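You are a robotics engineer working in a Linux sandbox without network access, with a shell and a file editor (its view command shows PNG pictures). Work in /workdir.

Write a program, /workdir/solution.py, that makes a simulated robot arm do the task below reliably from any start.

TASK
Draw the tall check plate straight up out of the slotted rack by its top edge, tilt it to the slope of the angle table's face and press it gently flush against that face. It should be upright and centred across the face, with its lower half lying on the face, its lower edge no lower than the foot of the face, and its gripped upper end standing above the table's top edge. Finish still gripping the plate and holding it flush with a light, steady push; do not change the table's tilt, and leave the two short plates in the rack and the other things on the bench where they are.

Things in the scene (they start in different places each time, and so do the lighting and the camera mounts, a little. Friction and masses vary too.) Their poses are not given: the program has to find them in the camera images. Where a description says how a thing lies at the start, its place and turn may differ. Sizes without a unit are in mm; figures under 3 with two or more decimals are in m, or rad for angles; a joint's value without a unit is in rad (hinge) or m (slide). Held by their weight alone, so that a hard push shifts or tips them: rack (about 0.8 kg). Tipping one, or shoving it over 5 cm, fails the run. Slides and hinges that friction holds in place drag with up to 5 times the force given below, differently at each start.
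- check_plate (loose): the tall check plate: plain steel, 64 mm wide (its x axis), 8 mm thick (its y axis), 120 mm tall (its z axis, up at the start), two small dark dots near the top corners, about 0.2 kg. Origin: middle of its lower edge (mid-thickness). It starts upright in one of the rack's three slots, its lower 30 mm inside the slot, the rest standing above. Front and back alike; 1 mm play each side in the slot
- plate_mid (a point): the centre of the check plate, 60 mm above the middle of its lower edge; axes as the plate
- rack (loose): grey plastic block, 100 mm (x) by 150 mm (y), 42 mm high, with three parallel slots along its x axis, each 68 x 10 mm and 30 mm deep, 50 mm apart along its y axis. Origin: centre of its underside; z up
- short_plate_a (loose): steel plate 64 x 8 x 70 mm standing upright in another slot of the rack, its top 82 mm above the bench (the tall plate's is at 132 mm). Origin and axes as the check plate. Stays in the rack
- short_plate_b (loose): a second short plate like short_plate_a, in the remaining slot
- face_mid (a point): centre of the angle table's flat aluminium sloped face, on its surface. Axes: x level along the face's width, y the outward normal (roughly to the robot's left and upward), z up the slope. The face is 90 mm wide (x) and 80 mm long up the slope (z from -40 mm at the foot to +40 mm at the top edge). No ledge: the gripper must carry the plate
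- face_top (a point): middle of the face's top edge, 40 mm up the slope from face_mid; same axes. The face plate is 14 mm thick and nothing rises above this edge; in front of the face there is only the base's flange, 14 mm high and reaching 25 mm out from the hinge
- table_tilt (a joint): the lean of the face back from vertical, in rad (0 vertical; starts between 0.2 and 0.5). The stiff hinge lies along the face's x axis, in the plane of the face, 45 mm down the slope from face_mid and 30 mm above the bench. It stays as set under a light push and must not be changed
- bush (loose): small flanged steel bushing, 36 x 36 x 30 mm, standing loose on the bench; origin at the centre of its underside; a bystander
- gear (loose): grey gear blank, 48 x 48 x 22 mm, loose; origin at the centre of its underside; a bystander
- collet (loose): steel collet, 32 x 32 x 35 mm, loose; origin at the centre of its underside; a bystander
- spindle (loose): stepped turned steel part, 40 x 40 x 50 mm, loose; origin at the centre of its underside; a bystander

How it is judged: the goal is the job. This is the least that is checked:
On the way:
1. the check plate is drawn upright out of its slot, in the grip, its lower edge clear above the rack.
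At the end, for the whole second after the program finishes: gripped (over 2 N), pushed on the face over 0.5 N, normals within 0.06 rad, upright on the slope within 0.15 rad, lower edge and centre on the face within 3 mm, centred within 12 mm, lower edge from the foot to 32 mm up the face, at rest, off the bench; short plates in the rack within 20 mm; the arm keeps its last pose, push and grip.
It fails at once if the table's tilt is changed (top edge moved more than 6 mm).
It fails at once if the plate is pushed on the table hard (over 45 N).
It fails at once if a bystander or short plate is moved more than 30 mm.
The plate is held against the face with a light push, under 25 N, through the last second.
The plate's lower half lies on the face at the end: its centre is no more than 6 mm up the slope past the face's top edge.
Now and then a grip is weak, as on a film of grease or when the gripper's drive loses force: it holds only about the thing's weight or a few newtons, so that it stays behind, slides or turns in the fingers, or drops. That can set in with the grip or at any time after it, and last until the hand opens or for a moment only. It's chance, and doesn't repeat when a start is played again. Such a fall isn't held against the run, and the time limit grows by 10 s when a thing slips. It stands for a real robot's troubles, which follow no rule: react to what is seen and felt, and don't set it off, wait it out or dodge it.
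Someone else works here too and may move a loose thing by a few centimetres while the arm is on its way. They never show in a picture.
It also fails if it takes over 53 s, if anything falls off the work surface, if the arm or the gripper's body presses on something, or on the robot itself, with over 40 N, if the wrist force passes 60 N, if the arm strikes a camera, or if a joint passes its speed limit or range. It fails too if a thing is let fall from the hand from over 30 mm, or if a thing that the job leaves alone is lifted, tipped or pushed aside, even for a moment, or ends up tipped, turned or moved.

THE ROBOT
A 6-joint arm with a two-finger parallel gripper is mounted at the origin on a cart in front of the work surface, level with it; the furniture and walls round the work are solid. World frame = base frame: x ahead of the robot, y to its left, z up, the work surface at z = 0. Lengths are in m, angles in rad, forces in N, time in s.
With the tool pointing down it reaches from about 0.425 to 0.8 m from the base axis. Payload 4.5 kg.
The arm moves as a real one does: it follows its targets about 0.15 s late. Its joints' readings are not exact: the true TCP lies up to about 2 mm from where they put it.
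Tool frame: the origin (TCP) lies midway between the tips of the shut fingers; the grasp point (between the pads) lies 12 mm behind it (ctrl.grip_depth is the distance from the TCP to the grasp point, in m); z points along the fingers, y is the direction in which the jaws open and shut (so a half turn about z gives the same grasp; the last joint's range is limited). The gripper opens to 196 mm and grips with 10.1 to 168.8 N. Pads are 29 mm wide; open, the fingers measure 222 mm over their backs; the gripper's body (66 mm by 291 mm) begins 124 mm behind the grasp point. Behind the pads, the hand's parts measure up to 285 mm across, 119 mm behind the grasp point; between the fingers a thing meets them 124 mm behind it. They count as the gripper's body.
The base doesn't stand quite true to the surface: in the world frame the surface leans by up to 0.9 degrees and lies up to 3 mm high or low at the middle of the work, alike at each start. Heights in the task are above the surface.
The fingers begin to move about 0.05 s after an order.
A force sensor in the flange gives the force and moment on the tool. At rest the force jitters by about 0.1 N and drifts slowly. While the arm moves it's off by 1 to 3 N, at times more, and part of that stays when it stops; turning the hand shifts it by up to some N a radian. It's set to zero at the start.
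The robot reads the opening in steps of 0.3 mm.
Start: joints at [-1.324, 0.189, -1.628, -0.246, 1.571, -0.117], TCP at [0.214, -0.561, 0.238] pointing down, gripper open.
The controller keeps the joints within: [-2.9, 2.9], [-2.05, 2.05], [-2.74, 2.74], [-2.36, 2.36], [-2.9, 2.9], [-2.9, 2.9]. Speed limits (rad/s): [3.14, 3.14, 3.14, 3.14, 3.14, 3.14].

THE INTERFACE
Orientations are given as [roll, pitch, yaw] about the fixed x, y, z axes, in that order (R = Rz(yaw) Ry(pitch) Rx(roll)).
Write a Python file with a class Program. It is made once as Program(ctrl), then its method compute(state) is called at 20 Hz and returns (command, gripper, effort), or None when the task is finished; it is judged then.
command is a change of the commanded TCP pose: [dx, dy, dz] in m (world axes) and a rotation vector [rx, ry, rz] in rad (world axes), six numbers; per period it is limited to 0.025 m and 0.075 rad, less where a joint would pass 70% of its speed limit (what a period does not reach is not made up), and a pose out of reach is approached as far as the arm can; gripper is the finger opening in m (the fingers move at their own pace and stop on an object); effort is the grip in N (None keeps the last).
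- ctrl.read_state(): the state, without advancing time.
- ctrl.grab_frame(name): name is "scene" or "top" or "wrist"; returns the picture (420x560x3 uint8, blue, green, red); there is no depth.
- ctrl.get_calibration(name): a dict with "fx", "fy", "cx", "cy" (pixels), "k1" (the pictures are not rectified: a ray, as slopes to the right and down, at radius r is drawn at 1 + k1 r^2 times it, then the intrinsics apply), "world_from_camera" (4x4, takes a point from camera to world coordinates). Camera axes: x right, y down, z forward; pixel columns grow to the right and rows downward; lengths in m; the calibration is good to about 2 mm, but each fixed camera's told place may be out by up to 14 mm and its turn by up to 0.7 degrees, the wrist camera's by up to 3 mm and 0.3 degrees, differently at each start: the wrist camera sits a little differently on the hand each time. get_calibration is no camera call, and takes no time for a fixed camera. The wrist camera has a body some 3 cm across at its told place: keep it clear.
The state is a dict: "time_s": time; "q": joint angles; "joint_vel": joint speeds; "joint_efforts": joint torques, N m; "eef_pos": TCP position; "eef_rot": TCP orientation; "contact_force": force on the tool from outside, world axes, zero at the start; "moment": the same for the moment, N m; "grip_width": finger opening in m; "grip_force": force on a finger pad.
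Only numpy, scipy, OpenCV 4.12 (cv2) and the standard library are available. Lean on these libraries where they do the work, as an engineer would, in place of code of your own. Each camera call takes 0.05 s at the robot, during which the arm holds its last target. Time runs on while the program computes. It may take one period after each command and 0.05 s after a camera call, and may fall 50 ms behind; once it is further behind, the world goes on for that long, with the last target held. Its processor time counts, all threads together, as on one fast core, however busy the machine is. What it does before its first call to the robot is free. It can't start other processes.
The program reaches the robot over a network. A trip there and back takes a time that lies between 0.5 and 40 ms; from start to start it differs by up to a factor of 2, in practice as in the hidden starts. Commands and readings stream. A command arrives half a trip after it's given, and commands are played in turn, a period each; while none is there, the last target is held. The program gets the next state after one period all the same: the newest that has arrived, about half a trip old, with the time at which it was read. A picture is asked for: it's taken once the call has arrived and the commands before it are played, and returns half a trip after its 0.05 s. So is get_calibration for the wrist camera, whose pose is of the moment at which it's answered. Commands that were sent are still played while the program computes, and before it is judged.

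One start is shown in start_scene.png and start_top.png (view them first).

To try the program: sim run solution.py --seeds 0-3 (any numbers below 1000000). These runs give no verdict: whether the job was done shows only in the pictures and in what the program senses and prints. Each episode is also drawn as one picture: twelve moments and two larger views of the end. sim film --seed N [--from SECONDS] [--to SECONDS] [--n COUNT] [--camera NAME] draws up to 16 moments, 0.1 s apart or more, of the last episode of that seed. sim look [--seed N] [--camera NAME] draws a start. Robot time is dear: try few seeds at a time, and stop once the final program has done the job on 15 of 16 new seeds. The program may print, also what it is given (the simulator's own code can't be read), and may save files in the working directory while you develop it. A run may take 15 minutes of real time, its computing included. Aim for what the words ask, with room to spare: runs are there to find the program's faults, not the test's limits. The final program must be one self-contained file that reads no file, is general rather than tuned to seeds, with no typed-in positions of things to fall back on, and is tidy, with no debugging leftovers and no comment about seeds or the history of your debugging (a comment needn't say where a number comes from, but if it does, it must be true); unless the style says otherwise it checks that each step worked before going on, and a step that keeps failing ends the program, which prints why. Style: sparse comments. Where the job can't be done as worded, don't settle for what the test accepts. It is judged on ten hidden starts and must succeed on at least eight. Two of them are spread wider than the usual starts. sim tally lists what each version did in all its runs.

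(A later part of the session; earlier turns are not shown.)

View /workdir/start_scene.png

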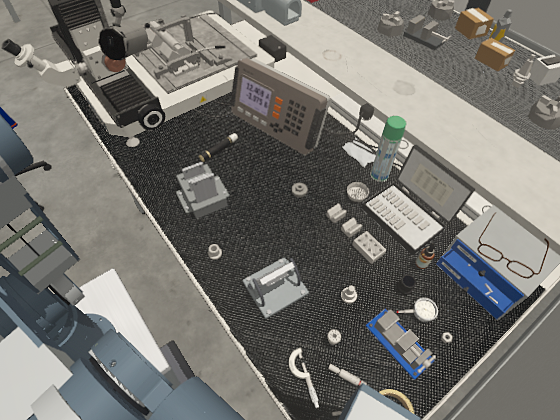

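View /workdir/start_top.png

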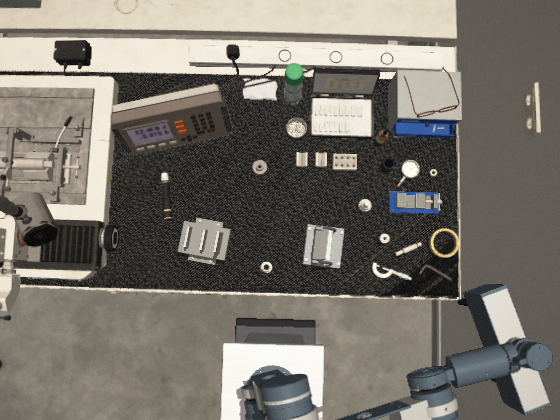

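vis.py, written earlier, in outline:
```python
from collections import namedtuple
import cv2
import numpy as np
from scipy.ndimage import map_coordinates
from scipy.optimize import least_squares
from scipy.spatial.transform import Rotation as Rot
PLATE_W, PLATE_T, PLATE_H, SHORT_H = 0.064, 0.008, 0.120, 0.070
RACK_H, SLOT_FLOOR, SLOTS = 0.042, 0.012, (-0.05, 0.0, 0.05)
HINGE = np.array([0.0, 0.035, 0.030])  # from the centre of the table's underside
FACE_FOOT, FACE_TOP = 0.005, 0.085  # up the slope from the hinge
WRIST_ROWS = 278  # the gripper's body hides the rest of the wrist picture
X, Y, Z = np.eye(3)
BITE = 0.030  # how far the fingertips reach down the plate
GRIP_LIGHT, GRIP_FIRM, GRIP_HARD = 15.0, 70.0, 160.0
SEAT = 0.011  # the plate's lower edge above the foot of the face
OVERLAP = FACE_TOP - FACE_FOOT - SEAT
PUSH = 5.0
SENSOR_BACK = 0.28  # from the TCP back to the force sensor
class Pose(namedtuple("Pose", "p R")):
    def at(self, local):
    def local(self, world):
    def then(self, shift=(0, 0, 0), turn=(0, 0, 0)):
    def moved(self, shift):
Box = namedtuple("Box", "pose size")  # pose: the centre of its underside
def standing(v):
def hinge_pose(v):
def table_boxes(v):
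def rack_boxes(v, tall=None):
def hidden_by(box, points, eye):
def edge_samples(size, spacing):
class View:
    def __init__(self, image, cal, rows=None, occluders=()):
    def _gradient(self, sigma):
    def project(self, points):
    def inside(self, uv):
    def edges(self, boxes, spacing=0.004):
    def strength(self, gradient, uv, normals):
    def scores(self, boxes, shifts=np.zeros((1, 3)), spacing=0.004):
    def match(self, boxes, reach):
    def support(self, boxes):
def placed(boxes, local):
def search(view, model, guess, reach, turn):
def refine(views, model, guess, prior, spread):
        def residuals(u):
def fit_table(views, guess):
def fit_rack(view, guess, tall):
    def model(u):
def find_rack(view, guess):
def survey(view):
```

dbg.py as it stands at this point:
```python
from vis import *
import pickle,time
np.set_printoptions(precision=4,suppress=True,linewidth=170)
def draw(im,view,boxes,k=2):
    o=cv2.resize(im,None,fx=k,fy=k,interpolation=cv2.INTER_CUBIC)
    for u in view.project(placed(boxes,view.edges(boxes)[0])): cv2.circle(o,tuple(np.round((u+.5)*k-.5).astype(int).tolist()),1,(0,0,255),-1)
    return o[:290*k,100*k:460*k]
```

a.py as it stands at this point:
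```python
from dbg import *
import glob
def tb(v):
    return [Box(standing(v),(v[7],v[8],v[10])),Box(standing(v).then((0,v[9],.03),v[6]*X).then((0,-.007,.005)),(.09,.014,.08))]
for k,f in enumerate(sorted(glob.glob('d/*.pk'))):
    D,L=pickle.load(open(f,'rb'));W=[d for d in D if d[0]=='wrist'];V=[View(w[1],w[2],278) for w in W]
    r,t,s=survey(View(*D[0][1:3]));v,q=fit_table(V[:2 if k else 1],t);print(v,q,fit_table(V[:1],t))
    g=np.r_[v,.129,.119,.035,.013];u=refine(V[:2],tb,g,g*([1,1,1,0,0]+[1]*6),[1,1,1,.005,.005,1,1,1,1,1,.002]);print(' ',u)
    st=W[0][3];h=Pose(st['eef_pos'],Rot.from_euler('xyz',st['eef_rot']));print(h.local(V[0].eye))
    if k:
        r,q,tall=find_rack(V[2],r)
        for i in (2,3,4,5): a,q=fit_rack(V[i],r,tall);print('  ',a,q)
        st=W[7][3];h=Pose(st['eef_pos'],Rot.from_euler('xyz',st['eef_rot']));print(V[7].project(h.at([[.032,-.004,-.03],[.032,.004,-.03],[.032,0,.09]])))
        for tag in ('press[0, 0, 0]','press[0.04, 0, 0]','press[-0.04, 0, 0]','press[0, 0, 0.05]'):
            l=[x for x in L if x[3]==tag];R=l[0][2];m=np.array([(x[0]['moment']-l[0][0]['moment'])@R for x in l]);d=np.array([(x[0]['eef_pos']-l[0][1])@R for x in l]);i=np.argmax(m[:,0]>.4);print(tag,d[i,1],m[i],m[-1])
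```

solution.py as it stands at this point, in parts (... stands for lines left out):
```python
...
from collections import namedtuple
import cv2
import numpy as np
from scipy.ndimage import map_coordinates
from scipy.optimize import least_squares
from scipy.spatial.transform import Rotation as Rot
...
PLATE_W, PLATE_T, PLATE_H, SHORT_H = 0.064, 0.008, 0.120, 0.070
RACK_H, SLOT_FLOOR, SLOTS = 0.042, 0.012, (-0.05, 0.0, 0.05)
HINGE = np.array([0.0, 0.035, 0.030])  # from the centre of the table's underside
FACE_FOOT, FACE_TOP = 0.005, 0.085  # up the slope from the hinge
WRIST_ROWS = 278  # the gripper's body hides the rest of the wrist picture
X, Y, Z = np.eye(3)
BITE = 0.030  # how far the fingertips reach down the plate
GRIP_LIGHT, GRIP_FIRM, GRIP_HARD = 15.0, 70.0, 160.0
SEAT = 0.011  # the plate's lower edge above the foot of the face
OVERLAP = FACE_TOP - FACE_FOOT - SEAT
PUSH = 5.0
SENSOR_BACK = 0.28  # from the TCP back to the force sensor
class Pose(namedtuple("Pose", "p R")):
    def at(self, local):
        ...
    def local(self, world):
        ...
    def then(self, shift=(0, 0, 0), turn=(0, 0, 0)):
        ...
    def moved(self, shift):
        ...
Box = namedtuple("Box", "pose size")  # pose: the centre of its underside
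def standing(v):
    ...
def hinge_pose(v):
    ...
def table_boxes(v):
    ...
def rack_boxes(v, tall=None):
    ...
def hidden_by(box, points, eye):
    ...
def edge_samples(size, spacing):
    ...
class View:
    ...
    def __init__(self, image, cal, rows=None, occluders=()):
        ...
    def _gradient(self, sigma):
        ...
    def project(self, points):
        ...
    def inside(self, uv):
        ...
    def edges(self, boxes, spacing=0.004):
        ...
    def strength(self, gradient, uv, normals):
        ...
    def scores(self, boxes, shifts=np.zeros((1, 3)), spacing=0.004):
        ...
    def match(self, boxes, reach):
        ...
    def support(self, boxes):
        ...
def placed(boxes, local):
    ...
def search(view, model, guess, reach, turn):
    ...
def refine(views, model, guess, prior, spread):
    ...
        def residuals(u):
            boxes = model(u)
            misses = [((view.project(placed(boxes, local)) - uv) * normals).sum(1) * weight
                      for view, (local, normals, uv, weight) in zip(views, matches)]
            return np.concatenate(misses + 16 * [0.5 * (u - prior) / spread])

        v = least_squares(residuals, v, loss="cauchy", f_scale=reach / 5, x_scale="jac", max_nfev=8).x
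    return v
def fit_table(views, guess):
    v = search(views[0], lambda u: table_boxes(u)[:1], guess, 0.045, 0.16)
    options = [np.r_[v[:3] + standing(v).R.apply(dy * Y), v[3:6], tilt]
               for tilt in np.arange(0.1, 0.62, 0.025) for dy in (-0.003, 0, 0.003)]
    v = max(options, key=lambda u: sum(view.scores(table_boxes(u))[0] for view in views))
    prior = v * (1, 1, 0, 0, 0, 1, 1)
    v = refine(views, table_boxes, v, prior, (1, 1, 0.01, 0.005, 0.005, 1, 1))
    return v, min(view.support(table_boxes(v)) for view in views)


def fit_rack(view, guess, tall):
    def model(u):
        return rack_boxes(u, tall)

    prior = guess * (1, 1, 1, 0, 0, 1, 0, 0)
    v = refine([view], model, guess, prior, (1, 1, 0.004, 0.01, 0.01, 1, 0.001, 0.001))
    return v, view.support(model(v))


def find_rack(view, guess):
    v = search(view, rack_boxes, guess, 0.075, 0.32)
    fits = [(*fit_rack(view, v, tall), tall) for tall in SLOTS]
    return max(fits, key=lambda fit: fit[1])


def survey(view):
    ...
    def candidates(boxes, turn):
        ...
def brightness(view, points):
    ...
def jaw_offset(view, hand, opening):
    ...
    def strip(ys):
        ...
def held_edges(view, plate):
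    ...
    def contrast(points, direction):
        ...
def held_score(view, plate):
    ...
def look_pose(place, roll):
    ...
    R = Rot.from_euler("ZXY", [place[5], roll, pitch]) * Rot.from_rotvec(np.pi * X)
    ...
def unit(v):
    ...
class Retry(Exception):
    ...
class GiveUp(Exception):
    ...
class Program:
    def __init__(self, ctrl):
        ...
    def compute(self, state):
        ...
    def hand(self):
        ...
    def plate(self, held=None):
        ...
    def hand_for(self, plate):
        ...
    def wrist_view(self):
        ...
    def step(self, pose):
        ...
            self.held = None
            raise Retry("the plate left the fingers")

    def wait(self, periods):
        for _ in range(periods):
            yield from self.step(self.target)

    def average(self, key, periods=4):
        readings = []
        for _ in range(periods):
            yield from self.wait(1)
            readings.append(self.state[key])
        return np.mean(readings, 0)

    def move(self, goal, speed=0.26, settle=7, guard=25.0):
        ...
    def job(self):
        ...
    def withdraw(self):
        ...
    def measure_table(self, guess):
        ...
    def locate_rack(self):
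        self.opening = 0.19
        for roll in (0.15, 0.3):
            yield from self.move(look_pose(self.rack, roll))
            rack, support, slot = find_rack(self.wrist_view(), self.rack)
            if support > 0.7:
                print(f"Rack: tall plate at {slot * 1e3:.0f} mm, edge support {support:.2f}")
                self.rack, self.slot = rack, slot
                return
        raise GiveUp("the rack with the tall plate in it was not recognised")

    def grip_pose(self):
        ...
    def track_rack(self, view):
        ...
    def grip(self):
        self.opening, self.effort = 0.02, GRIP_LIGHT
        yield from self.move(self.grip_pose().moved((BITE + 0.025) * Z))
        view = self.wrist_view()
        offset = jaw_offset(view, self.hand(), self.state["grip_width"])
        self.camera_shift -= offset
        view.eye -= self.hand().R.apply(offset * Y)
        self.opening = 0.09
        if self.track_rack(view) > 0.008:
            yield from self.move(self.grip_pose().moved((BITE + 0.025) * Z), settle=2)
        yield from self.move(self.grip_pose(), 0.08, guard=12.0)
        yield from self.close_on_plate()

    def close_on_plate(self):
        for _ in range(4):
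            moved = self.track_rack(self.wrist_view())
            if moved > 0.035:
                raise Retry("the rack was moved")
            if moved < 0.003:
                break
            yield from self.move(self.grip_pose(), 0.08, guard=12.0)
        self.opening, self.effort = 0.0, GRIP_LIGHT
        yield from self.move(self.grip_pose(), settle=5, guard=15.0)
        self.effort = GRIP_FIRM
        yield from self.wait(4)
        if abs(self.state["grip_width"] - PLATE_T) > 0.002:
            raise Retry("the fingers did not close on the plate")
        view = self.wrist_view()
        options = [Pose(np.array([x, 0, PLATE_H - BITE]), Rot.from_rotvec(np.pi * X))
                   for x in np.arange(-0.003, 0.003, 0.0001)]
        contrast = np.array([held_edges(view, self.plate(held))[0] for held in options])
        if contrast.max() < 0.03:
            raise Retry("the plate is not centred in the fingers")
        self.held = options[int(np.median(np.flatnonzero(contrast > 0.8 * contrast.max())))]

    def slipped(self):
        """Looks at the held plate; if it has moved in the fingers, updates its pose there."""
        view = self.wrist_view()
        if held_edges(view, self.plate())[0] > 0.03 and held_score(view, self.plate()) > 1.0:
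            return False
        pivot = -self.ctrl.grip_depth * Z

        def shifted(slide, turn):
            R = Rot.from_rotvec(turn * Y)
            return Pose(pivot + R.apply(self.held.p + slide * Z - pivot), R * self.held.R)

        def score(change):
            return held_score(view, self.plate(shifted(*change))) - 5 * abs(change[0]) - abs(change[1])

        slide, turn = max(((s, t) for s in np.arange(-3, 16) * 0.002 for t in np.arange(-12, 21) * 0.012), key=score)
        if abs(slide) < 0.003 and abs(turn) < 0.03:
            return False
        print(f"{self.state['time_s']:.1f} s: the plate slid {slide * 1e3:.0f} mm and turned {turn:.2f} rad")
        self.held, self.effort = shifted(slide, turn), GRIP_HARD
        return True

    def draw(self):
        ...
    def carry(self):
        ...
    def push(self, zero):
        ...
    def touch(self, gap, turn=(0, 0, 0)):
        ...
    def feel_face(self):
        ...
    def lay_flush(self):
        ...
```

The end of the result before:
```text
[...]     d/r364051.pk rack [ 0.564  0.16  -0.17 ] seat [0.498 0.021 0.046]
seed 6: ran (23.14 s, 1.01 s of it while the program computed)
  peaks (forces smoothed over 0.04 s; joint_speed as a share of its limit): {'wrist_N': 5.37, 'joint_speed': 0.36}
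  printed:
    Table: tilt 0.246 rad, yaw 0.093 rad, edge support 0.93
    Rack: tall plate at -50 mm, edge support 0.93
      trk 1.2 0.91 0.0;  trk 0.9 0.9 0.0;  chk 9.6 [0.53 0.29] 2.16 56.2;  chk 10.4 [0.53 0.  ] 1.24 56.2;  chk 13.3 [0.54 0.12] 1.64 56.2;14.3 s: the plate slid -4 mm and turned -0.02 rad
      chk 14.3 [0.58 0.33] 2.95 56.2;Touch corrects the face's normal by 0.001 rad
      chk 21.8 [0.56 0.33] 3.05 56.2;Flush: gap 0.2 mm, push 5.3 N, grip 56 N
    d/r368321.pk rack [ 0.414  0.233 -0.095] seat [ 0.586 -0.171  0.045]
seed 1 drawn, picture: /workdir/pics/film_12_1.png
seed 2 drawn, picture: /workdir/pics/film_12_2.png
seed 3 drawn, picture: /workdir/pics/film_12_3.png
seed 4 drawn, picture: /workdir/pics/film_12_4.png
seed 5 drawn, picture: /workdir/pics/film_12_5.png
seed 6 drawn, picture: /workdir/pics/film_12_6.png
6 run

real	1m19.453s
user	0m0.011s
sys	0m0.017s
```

```bash
cd /workdir; sed -i 's/from vis/from solution/' dbg.py; cat >> dbg.py <<'E'
def load(f):
    D,L=pickle.load(open(f,'rb'));out=[]
    for n,im,cal,st,sh,h in D:
        hand=Pose(st['eef_pos'],Rot.from_euler('xyz',st['eef_rot']))
        if n!='wrist':continue
        cal['world_from_camera'][:3,3]+=hand.R.apply(sh*Y)
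        out.append((im,View(im,cal,278),hand,st,h and Pose(hand.at(h[0]),hand.R*Rot.from_rotvec(h[1]))))
    return out,L
E
cat > a.py <<'E'
from dbg import *
rows=[]
for f in '383182 376624 390915 386984 364051 368321'.split():
    W,L=load(f'd/r{f}.pk');o=[]
    for i in (3,5,7,8,10):
        im,v,h,st,pl=W[i];c=cv2.resize(im[165:265,250:310],None,fx=4,fy=4,interpolation=0)
        P=h.at([(x,y*st['grip_width']/2,0) for x in(-.008,.008) for y in (-1,1)]) if not pl else pl.at([(.032,y,z) for y in(-.004,.004) for z in (0,.12)])
        for u in v.project(P): cv2.circle(c,tuple(((u-(250,165)+.5)*4).astype(int).tolist()),2,(0,0,255),-1)
        o.append(c)
    print(W[3][3]['grip_width'])
    rows.append(np.hstack(o))
cv2.imwrite('m.png',np.vstack([np.hstack(rows[i:i+2]) for i in (0,2,4)]))
print([(round(l[0]['time_s'],2),round(l[0]['grip_force'],1)) for l in L if 8<l[0]['time_s']<10])
E
python3 a.py
```

View /workdir/m.png

View /workdir/pics/film_12_4.png

```text
0.046001
0.046001
0.046001
0.046001
0.048052000000000004
0.048052000000000004
[(8.06, 0.0), (8.11, 0.0), (8.16, 0.0), (8.21, 0.0), (8.26, 0.0), (8.31, 0.0), (8.36, 0.0), (8.41, 0.0), (8.46, 0.0), (8.51, 15.1), (8.56, 15.0), (8.61, 15.0), (8.66, 15.0), (8.71, 19.9), (8.76, 35.3), (8.81, 52.7), (8.86, 55.8), (8.98, 56.2), (9.03, 56.2), (9.08, 56.2), (9.13, 56.2), (9.18, 56.2), (9.23, 56.2), (9.28, 56.2), (9.33, 56.2), (9.38, 56.2), (9.43, 56.2), (9.48, 56.2), (9.53, 56.2), (9.58, 56.2), (9.72, 56.2), (9.77, 56.2), (9.82, 56.2), (9.87, 56.2), (9.92, 56.2), (9.97, 56.2)]
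```

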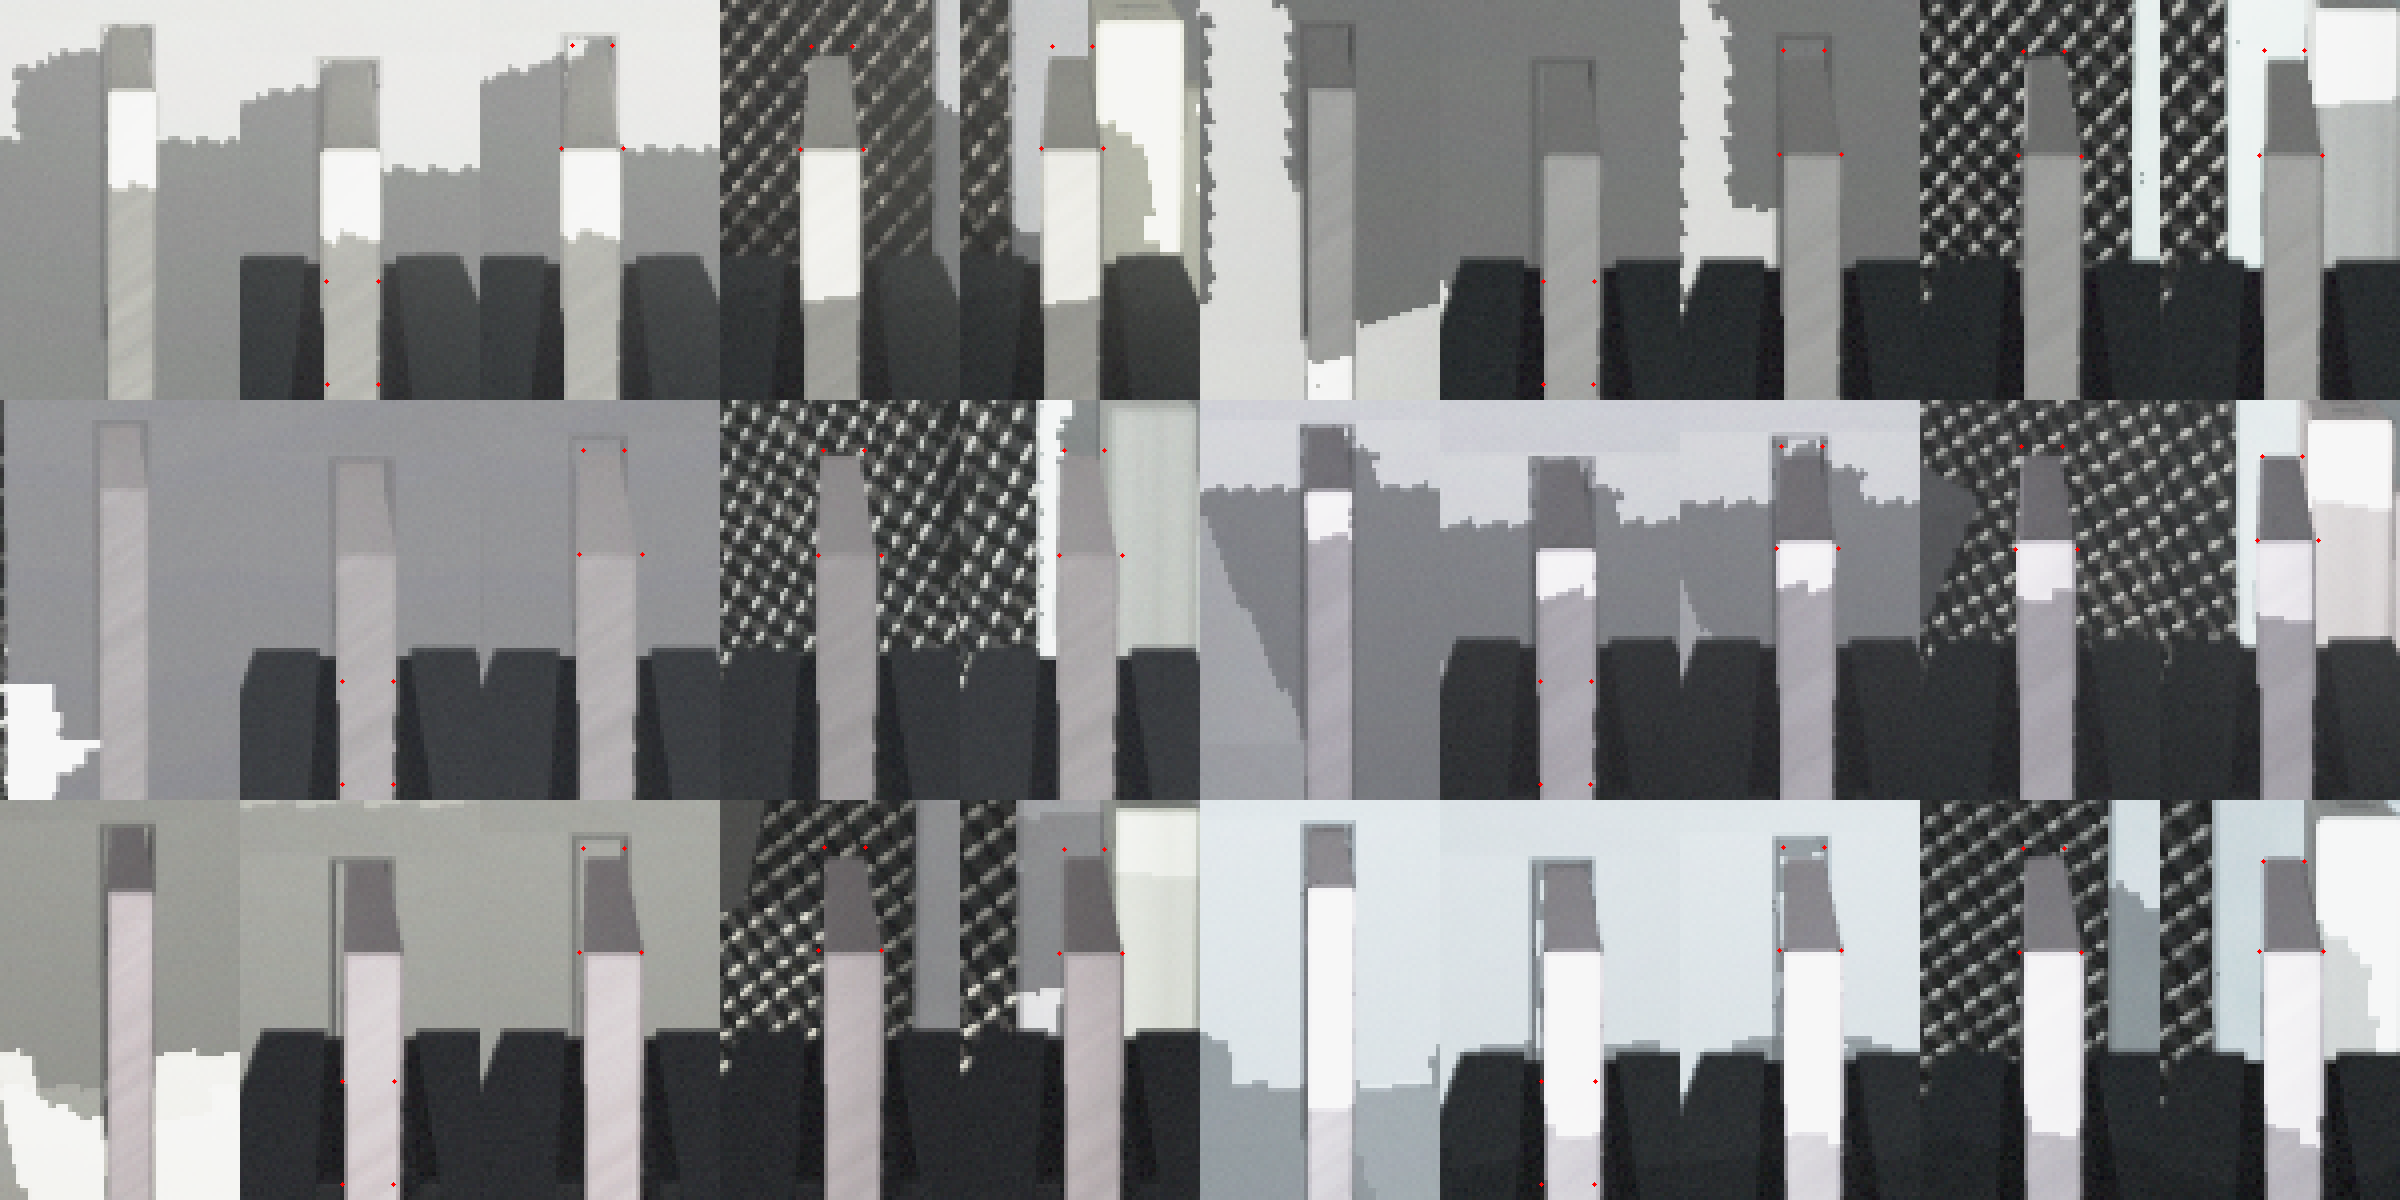

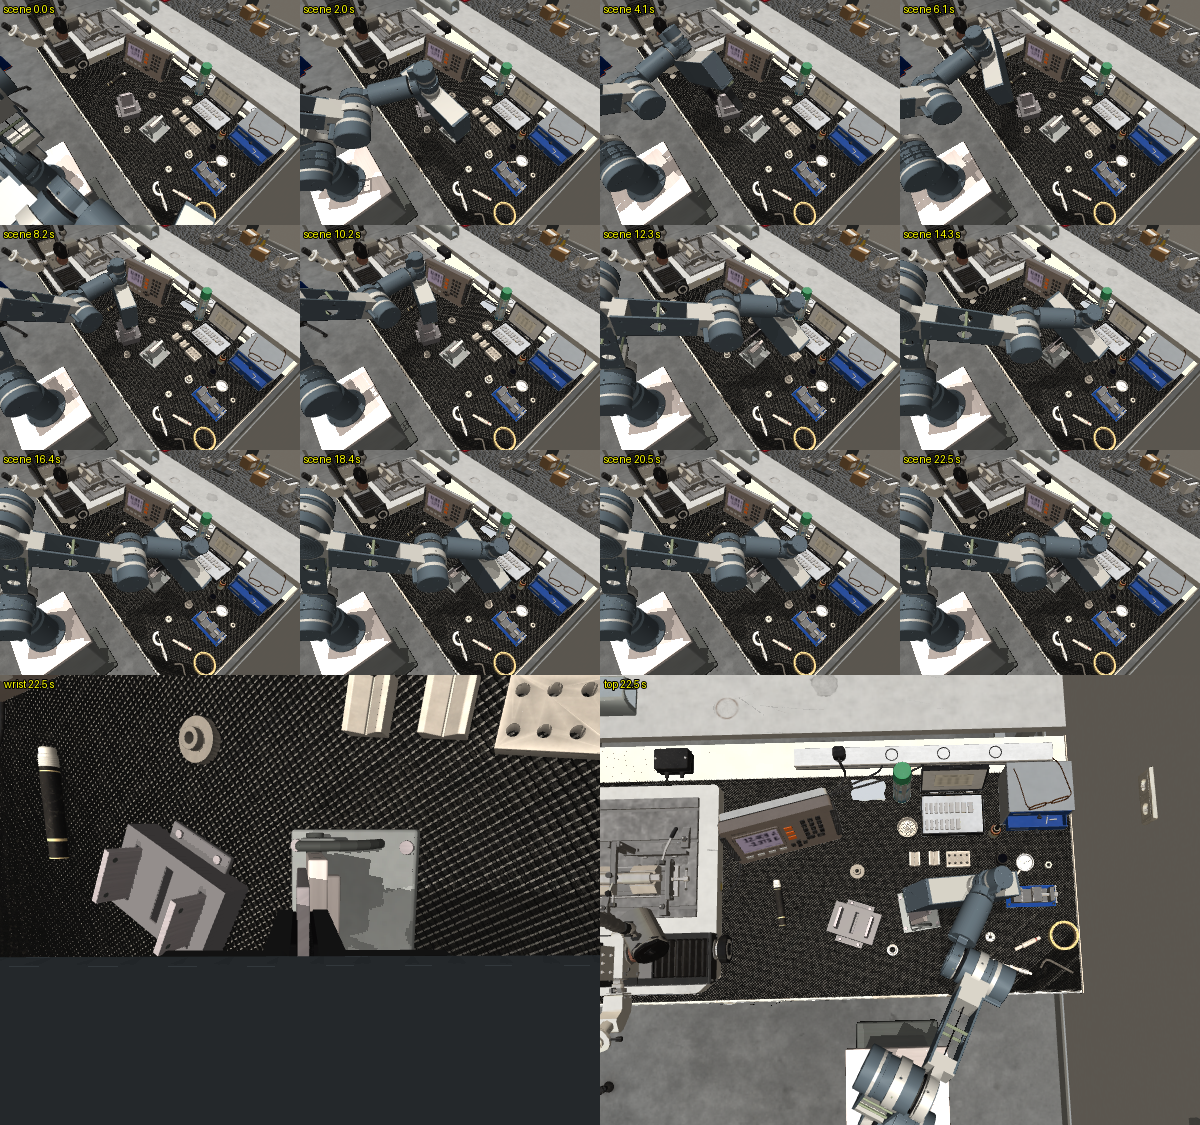

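```bash
cd /workdir; cat > a.py <<'E'
from dbg import *
P=[]
for f in '383182 376624 390915 386984 364051 368321'.split():
    W,L=load(f'd/r{f}.pk');D=pickle.load(open(f'd/r{f}.pk','rb'))[0];r,t,_=survey(View(*D[0][1:3]));V=[w[1] for w in W]
    r,q,tall=find_rack(V[2],r);m=lambda u:rack_boxes(u,tall)
    for vs in ([V[2]],[V[4]],V[2:4]):
        u=refine(vs,m,r,r*(1,1,1,0,0,1,0,0),(1,1,1,.1,.1,1,.001,.001));print(u[:3],standing(u).R.apply(Z)[:2],end=' | ')
    v,q=fit_table(V[:2],t);u=refine(V[:2],table_boxes,v,v,np.ones(7));print('\n     table',v,standing(u).R.apply(Z)[:2],u[6],[round(x.support(table_boxes(v)),2) for x in V[:2]])
    P+=[draw(W[i][0],V[i],table_boxes(v),3)[230:800,280:780] for i in (0,1)]
cv2.imwrite('m.png',np.vstack([np.hstack(P[i:i+4]) for i in (0,4,8)]))
E
python3 a.py
```

View /workdir/m.png

```text
[0.4537 0.3105 0.0021] [ 0.0045 -0.0085] | [0.4556 0.3078 0.0011] [-0.0063 -0.0121] | [0.4538 0.31   0.0032] [ 0.0068 -0.0065] | 
     table [ 0.5877 -0.1572 -0.0029  0.0009  0.0251 -0.1531  0.3443] [ 0.0275 -0.0199] 0.32505634472567796 [0.95, 0.93]
[0.5486 0.1456 0.0008] [ 0.0103 -0.0066] | [ 0.5497  0.1453 -0.    ] [-0.0014 -0.0036] | [0.549  0.1453 0.0004] [ 0.0047 -0.0047] | 
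     table [ 0.5848 -0.1543 -0.0006  0.0015  0.0018 -0.1088  0.3411] [ 0.0042 -0.0336] 0.3006244915234645 [0.94, 0.77]
[0.5632 0.1626 0.0034] [ 0.0087 -0.0119] | [0.565  0.1619 0.0016] [ 0.0367 -0.0018] | [0.5639 0.1623 0.0022] [ 0.0053 -0.0058] | 
     table [ 0.5022 -0.1203 -0.0003  0.0009  0.006  -0.3444  0.4871] [ 0.0075 -0.0243] 0.4628018281909979 [0.98, 0.89]
[ 0.5407  0.1232 -0.0009] [ 0.0075 -0.0133] | [ 0.5412  0.1215 -0.0027] [-0.0052 -0.0039] | [ 0.5406  0.1226 -0.0002] [ 0.0074 -0.0088] | 
     table [ 0.5766 -0.083  -0.0027  0.0018  0.0184  0.1474  0.4801] [ 0.027  -0.0311] 0.437549090309586 [0.95, 0.84]
[0.5628 0.1606 0.0006] [ 0.0051 -0.0113] | [ 0.5638  0.1602 -0.0007] [-0.0061 -0.007 ] | [ 0.5637  0.1605 -0.0009] [-0.0065 -0.0075] | 
     table [ 0.4994 -0.0127 -0.0004  0.0006  0.0033  0.0411  0.2866] [ 0.013  -0.0163] 0.2666413602578975 [0.9, 0.84]
[0.4124 0.2338 0.0044] [ 0.0107 -0.0139] | [0.414  0.2335 0.0036] [-0.0039 -0.0123] | [0.4128 0.2336 0.0041] [ 0.0061 -0.0122] | 
     table [ 0.5887 -0.2049 -0.0014  0.0004  0.0065  0.0928  0.246 ] [ 0.0158 -0.0084] 0.2339825533506874 [0.93, 0.95]
```

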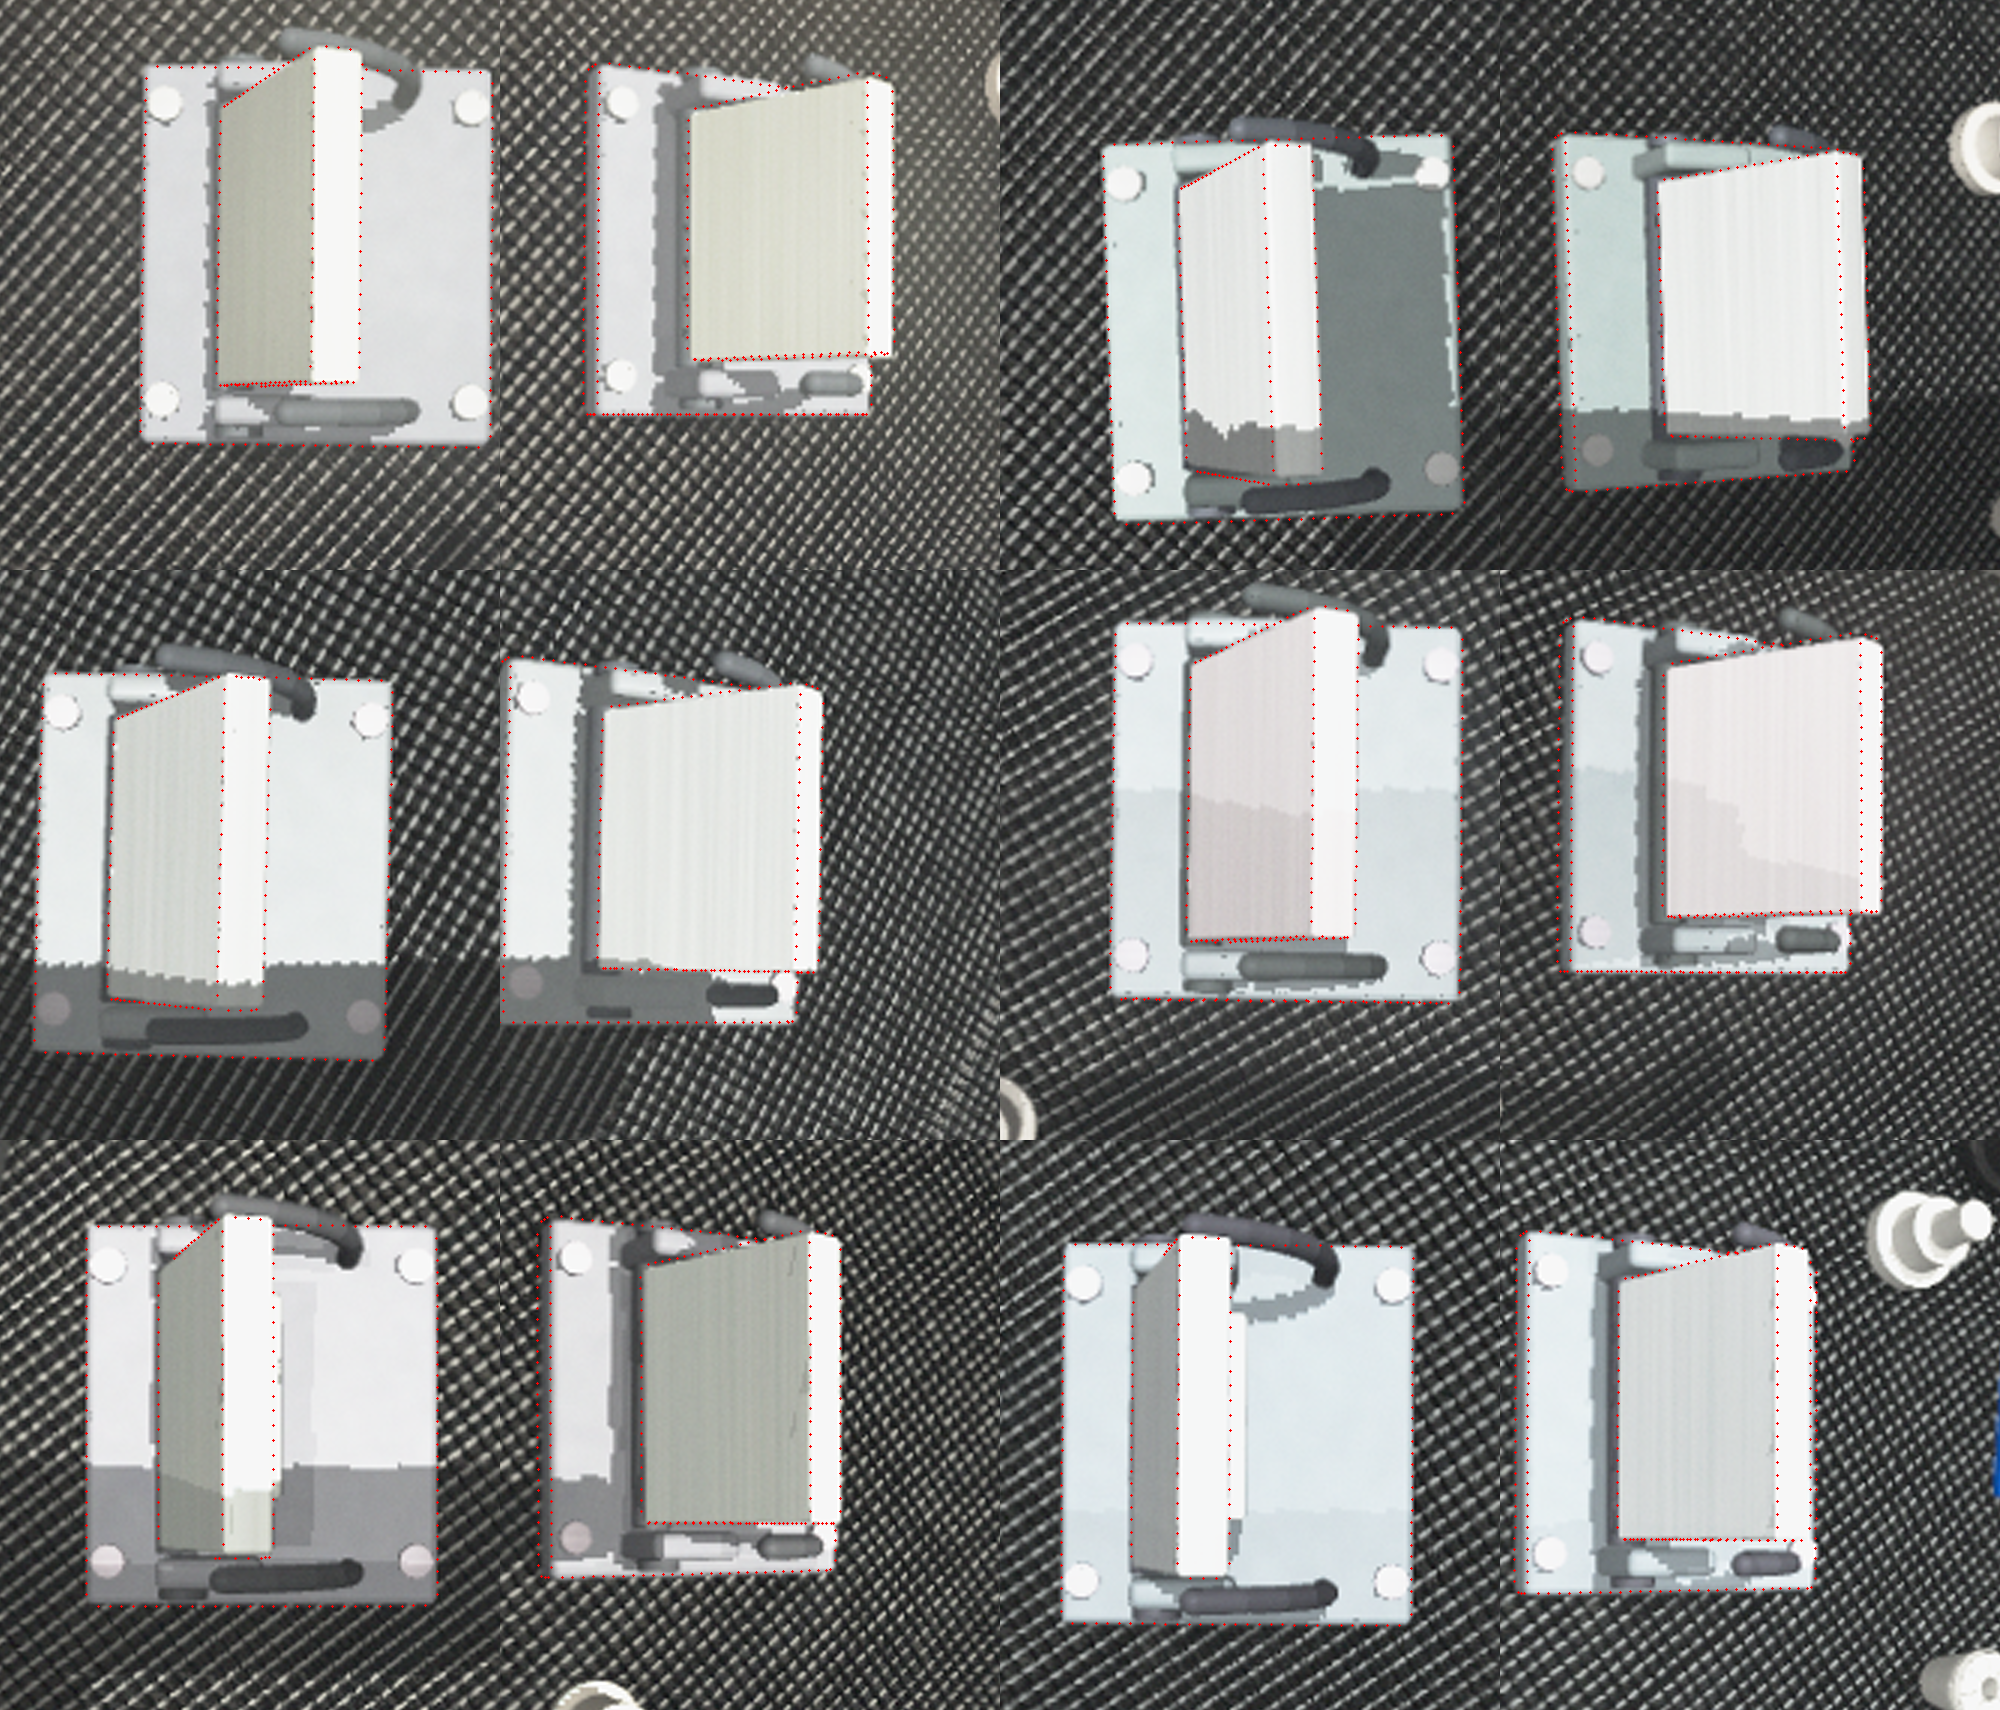

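```bash
cd /workdir; cat > ed.py <<'E'
def rep(*pairs):
    s=open('solution.py').read()
    for a,b in zip(pairs[::2],pairs[1::2]):
        assert s.count(a)==1,(s.count(a),a);s=s.replace(a,b)
    open('solution.py','w').write(s);open('dev.py','w').write(s+open('devtail.py').read())
E
python3 - <<'E'
from ed import rep
rep('''            misses = [((view.project(placed(boxes, local)) - uv) * normals).sum(1) * weight
                      for view, (local, normals, uv, weight) in zip(views, matches)]
            return np.concatenate(misses + 16 * [0.5 * (u - prior) / spread])

        v = least_squares(residuals, v, loss="cauchy", f_scale=reach / 5, x_scale="jac", max_nfev=8).x
''','''            misses = np.hstack([((view.project(placed(boxes, local)) - uv) * normals).sum(1) * weight
                                for view, (local, normals, uv, weight) in zip(views, matches)])
            return np.r_[np.arctan(misses * 4 / reach) * reach / 4, (u - prior) / spread]

        v = least_squares(residuals, v, x_scale="jac", max_nfev=8).x
''',
'(1, 1, 0.01, 0.005, 0.005, 1, 1)','(1, 1, 0.005, 0.003, 0.004, 1, 1)',
'def fit_rack(view, guess, tall):','def fit_rack(view, guess, tall, lean=0.0005):',
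'''    prior = guess * (1, 1, 1, 0, 0, 1, 0, 0)
    v = refine([view], model, guess, prior, (1, 1, 0.004, 0.01, 0.01, 1, 0.001, 0.001))''','''    v = refine([view], model, guess, np.r_[guess[:6], 0, 0], (1, 1, 0.002, lean, lean, 1, 5e-4, 5e-4))''',
'fit_rack(view, v, tall), tall)','fit_rack(view, v, tall, 0.008), tall)',
'self.opening = 0.19\n','self.opening = 0.16\n',
'''        view = self.wrist_view()
        offset =''','''        yield from self.await_fingers()
        view = self.wrist_view()
        offset =''',
'''    def average(self''','''    def await_fingers(self):
        for _ in range(24):
            if abs(self.state["grip_width"] - self.opening) < 0.001 or self.state["grip_force"] > 8:
                break
            yield from self.wait(1)

    def average(self''',
'''        if held_edges(view, self.plate())[0] > 0.03 and held_score(view, self.plate()) > 1.0:
            return False
''','''        corner = [held_edges(view, self.plate().then(x * X))[0] for x in np.arange(-4, 5) * 0.0005]
        if corner[4] > max(0.02, 0.35 * max(corner)):
            return False
''')
E
sim run dev.py --seeds 7-16 | grep -v drawn
```

```text
seed 7: ran (23.22 s, 0.88 s of it while the program computed)
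  peaks (forces smoothed over 0.04 s; joint_speed as a share of its limit): {'wrist_N': 5.66, 'joint_speed': 0.45}
  printed:
    Table: tilt 0.378 rad, yaw -0.229 rad, edge support 0.88
    Rack: tall plate at 50 mm, edge support 0.94
      trk 1.9 0.94 1.0;  trk 0.9 0.91 1.0;  chk 9.6 [0.4  0.19] 2.32 70.0;  chk 10.3 [0.38 0.01] 1.67 70.0;  chk 13.0 [0.37 0.39] 2.25 70.0;  chk 14.0 [0.37 0.06] 1.95 70.0;Touch corrects the face's normal by 0.010 rad
      chk 21.8 [0.35 0.08] 1.93 70.0;Flush: gap 0.2 mm, push 5.7 N, grip 70 N
    d/r382486.pk rack [ 0.515  0.189 -0.217] seat [ 0.612 -0.092  0.044]
seed 8: ran (22.91 s, 0.81 s of it while the program computed)
  peaks (forces smoothed over 0.04 s; joint_speed as a share of its limit): {'wrist_N': 5.38, 'joint_speed': 0.39}
  printed:
    Table: tilt 0.250 rad, yaw 0.288 rad, edge support 0.88
    Rack: tall plate at -50 mm, edge support 0.87
      trk 1.3 0.9 0.9;  trk 0.7 0.89 0.9;  chk 9.7 [0.31 0.09] 2.26 70.0;  chk 10.5 [0.31 0.06] 2.09 70.0;  chk 13.1 [0.3  0.21] 2.51 70.0;  chk 14.0 [0.31 0.02] 2.14 70.0;Touch corrects the face's normal by 0.003 rad
      chk 21.5 [0.3  0.02] 2.05 70.0;Flush: gap 0.2 mm, push 5.3 N, grip 70 N
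    d/r362745.pk rack [0.42  0.209 0.231] seat [ 0.594 -0.138  0.045]
seed 9: ran (28.71 s, 1.04 s of it while the program computed)
  peaks (forces smoothed over 0.04 s; joint_speed as a share of its limit): {'wrist_N': 5.88, 'joint_speed': 0.38}
  printed:
    Table: tilt 0.432 rad, yaw -0.152 rad, edge support 0.85
    Rack: tall plate at 0 mm, edge support 0.92
      trk 1.3 0.94 -1.1;  trk 0.5 0.9 -1.1;9.3 s: the plate slid 12 mm and turned -0.02 rad
      chk 9.3 [0.45 0.11] 2.5 6.8;9.3 s: weak grip, setting the plate back to grip it again
      trk 0.2 0.9 -1.1;  chk 12.7 [0.45 0.09] 2.43 19.9;12.7 s: weak grip, setting the plate back to grip it again
      trk 0.6 0.94 -1.1;  chk 15.9 [0.41 0.26] 2.3 70.0;  chk 16.7 [0.42 0.09] 2.5 70.0;  chk 19.0 [0.46 0.44] 2.61 70.0;  chk 20.0 [0.44 0.17] 2.22 70.0;Touch corrects the face's normal by 0.009 rad
      chk 27.3 [0.44 0.19] 2.23 70.0;Flush: gap 0.1 mm, push 5.8 N, grip 70 N
    d/r366727.pk rack [0.524 0.108 0.225] seat [ 0.568 -0.175  0.044]
seed 10: ran (22.28 s, 0.88 s of it while the program computed)
  peaks (forces smoothed over 0.04 s; joint_speed as a share of its limit): {'wrist_N': 5.68, 'joint_speed': 0.52}
  printed:
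    Table: tilt 0.297 rad, yaw 0.252 rad, edge support 0.90
    Rack: tall plate at -50 mm, edge support 0.87
      trk 3.2 0.93 2.3;  trk 0.8 0.89 2.3;  chk 9.6 [0.2  0.04] 1.93 70.0;  chk 10.4 [0.2 0. ] 1.58 70.0;  chk 12.1 [0.19 0.12] 1.53 70.0;  chk 13.1 [0.2  0.01] 1.76 70.0;Touch corrects the face's normal by 0.001 rad
      chk 20.9 [0.2  0.01] 1.72 70.0;Flush: gap 0.2 mm, push 5.3 N, grip 70 N
    d/r377296.pk rack [ 0.563  0.162 -0.275] seat [ 0.467 -0.037  0.044]
seed 11: ran (27.87 s, 0.82 s of it while the program computed)
  peaks (forces smoothed over 0.04 s; joint_speed as a share of its limit): {'wrist_N': 11.98, 'joint_speed': 0.47}
  printed:
    Table: tilt 0.523 rad, yaw -0.203 rad, edge support 0.73
    Rack: tall plate at 50 mm, edge support 0.90
      trk 2.3 0.91 -1.0;  trk 1.0 0.96 -1.0;  chk 9.4 [0.2  0.15] 1.69 70.0;  chk 10.2 [0.2  0.14] 2.08 70.0;  chk 12.9 [0.14 0.78] 2.27 70.0;13.9 s: the hand met something on its way
      chk 15.6 [0.12 0.66] 2.35 70.0;16.9 s: the hand met something on its way
      chk 18.6 [0.12 0.64] 2.39 70.0;19.9 s: the hand met something on its way
      chk 21.6 [0.12 0.65] 2.36 70.0;22.9 s: the hand met something on its way
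      chk 24.6 [0.12 0.66] 2.34 70.0;25.9 s: the hand met something on its way
    Stopped: too many steps went wrong
    d/r360506.pk rack [ 0.48   0.246 -0.377] seat [ 0.438 -0.018  0.049]
seed 12: ran (22.71 s, 0.92 s of it while the program computed)
  peaks (forces smoothed over 0.04 s; joint_speed as a share of its limit): {'wrist_N': 5.58, 'joint_speed': 0.4}
  printed:
    Table: tilt 0.487 rad, yaw 0.121 rad, edge support 0.90
    Rack: tall plate at 0 mm, edge support 0.89
      trk 1.5 0.93 0.8;  trk 0.9 0.92 0.8;  chk 9.5 [0.55 0.36] 2.35 70.0;  chk 10.3 [0.55 0.01] 1.1 70.0;  chk 12.6 [0.34 0.28] 1.74 70.0;  chk 13.6 [0.33 0.01] 1.56 70.0;Touch corrects the face's normal by 0.004 rad
      chk 21.3 [0.33 0.  ] 1.37 70.0;Flush: gap 0.1 mm, push 5.5 N, grip 70 N
    d/r364445.pk rack [ 0.613  0.135 -0.255] seat [ 0.563 -0.135  0.044]
seed 13: ran (22.6 s, 0.82 s of it while the program computed)
  peaks (forces smoothed over 0.04 s; joint_speed as a share of its limit): {'wrist_N': 5.53, 'joint_speed': 0.41}
  printed:
    Table: tilt 0.487 rad, yaw 0.196 rad, edge support 0.85
    Rack: tall plate at 0 mm, edge support 0.90
      trk 2.0 0.95 -1.8;  trk 0.9 0.92 -1.8;  chk 9.4 [0.16 0.06] 1.69 70.0;  chk 10.1 [0.16 0.13] 1.85 70.0;  chk 12.8 [0.16 0.46] 2.18 70.0;  chk 13.8 [0.13 0.01] 1.42 70.0;Touch corrects the face's normal by 0.014 rad
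      chk 21.2 [0.12 0.02] 1.57 70.0;Flush: gap 0.1 mm, push 6.0 N, grip 70 N
    d/r387642.pk rack [ 0.511  0.235 -0.191] seat [ 0.473 -0.091  0.047]
seed 14: ran (21.62 s, 0.89 s of it while the program computed)
  peaks (forces smoothed over 0.04 s; joint_speed as a share of its limit): {'wrist_N': 5.58, 'joint_speed': 0.43}
  printed:
    Table: tilt 0.368 rad, yaw 0.277 rad, edge support 0.90
    Rack: tall plate at -50 mm, edge support 0.87
      trk 1.2 0.89 -0.1;  trk 1.0 0.87 -0.1;  chk 9.4 [0.18 0.07] 1.97 70.0;  chk 10.2 [0.17 0.01] 1.74 70.0;  chk 11.8 [0.18 0.27] 2.15 70.0;  chk 12.8 [0.2  0.03] 2.05 70.0;Touch corrects the face's normal by 0.003 rad
      chk 20.2 [0.2  0.02] 1.94 70.0;Flush: gap 0.2 mm, push 5.3 N, grip 70 N
    d/r362526.pk rack [0.5   0.118 0.291] seat [ 0.46  -0.066  0.045]
seed 15: ran (22.67 s, 0.83 s of it while the program computed)
  peaks (forces smoothed over 0.04 s; joint_speed as a share of its limit): {'wrist_N': 5.55, 'joint_speed': 0.55}
  printed:
    Table: tilt 0.344 rad, yaw 0.291 rad, edge support 0.87
    Rack: tall plate at -50 mm, edge support 0.92
      trk 3.7 0.92 2.9;  trk 0.8 0.91 2.9;  chk 9.7 [0.54 0.36] 2.3 70.0;  chk 10.5 [0.55 0.  ] 1.2 70.0;  chk 12.3 [0.37 0.08] 1.47 70.0;  chk 13.3 [0.38 0.  ] 1.77 70.0;Touch corrects the face's normal by 0.004 rad
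      chk 21.3 [0.37 0.01] 1.8 70.0;Flush: gap 0.1 mm, push 5.2 N, grip 70 N
    d/r371857.pk rack [ 0.512  0.112 -0.361] seat [ 0.458 -0.124  0.043]
seed 16: ran (22.46 s, 0.89 s of it while the program computed)
  peaks (forces smoothed over 0.04 s; joint_speed as a share of its limit): {'wrist_N': 5.41, 'joint_speed': 0.44}
  printed:
    Table: tilt 0.294 rad, yaw 0.320 rad, edge support 0.85
    Rack: tall plate at 0 mm, edge support 0.94
      trk 1.6 0.92 0.6;  trk 1.0 0.92 0.6;  chk 9.7 [0.37 0.39] 2.4 70.0;  chk 10.5 [0.35 0.38] 1.97 70.0;  chk 12.7 [0.56 0.19] 1.89 70.0;  chk 13.7 [0.5 0. ] 0.98 70.0;Touch corrects the face's normal by 0.005 rad
      chk 21.1 [0.48 0.  ] 1.27 70.0;Flush: gap 0.2 mm, push 5.2 N, grip 70 N
    d/r355671.pk rack [ 0.566  0.23  -0.121] seat [ 0.563 -0.038  0.045]
10 run
```

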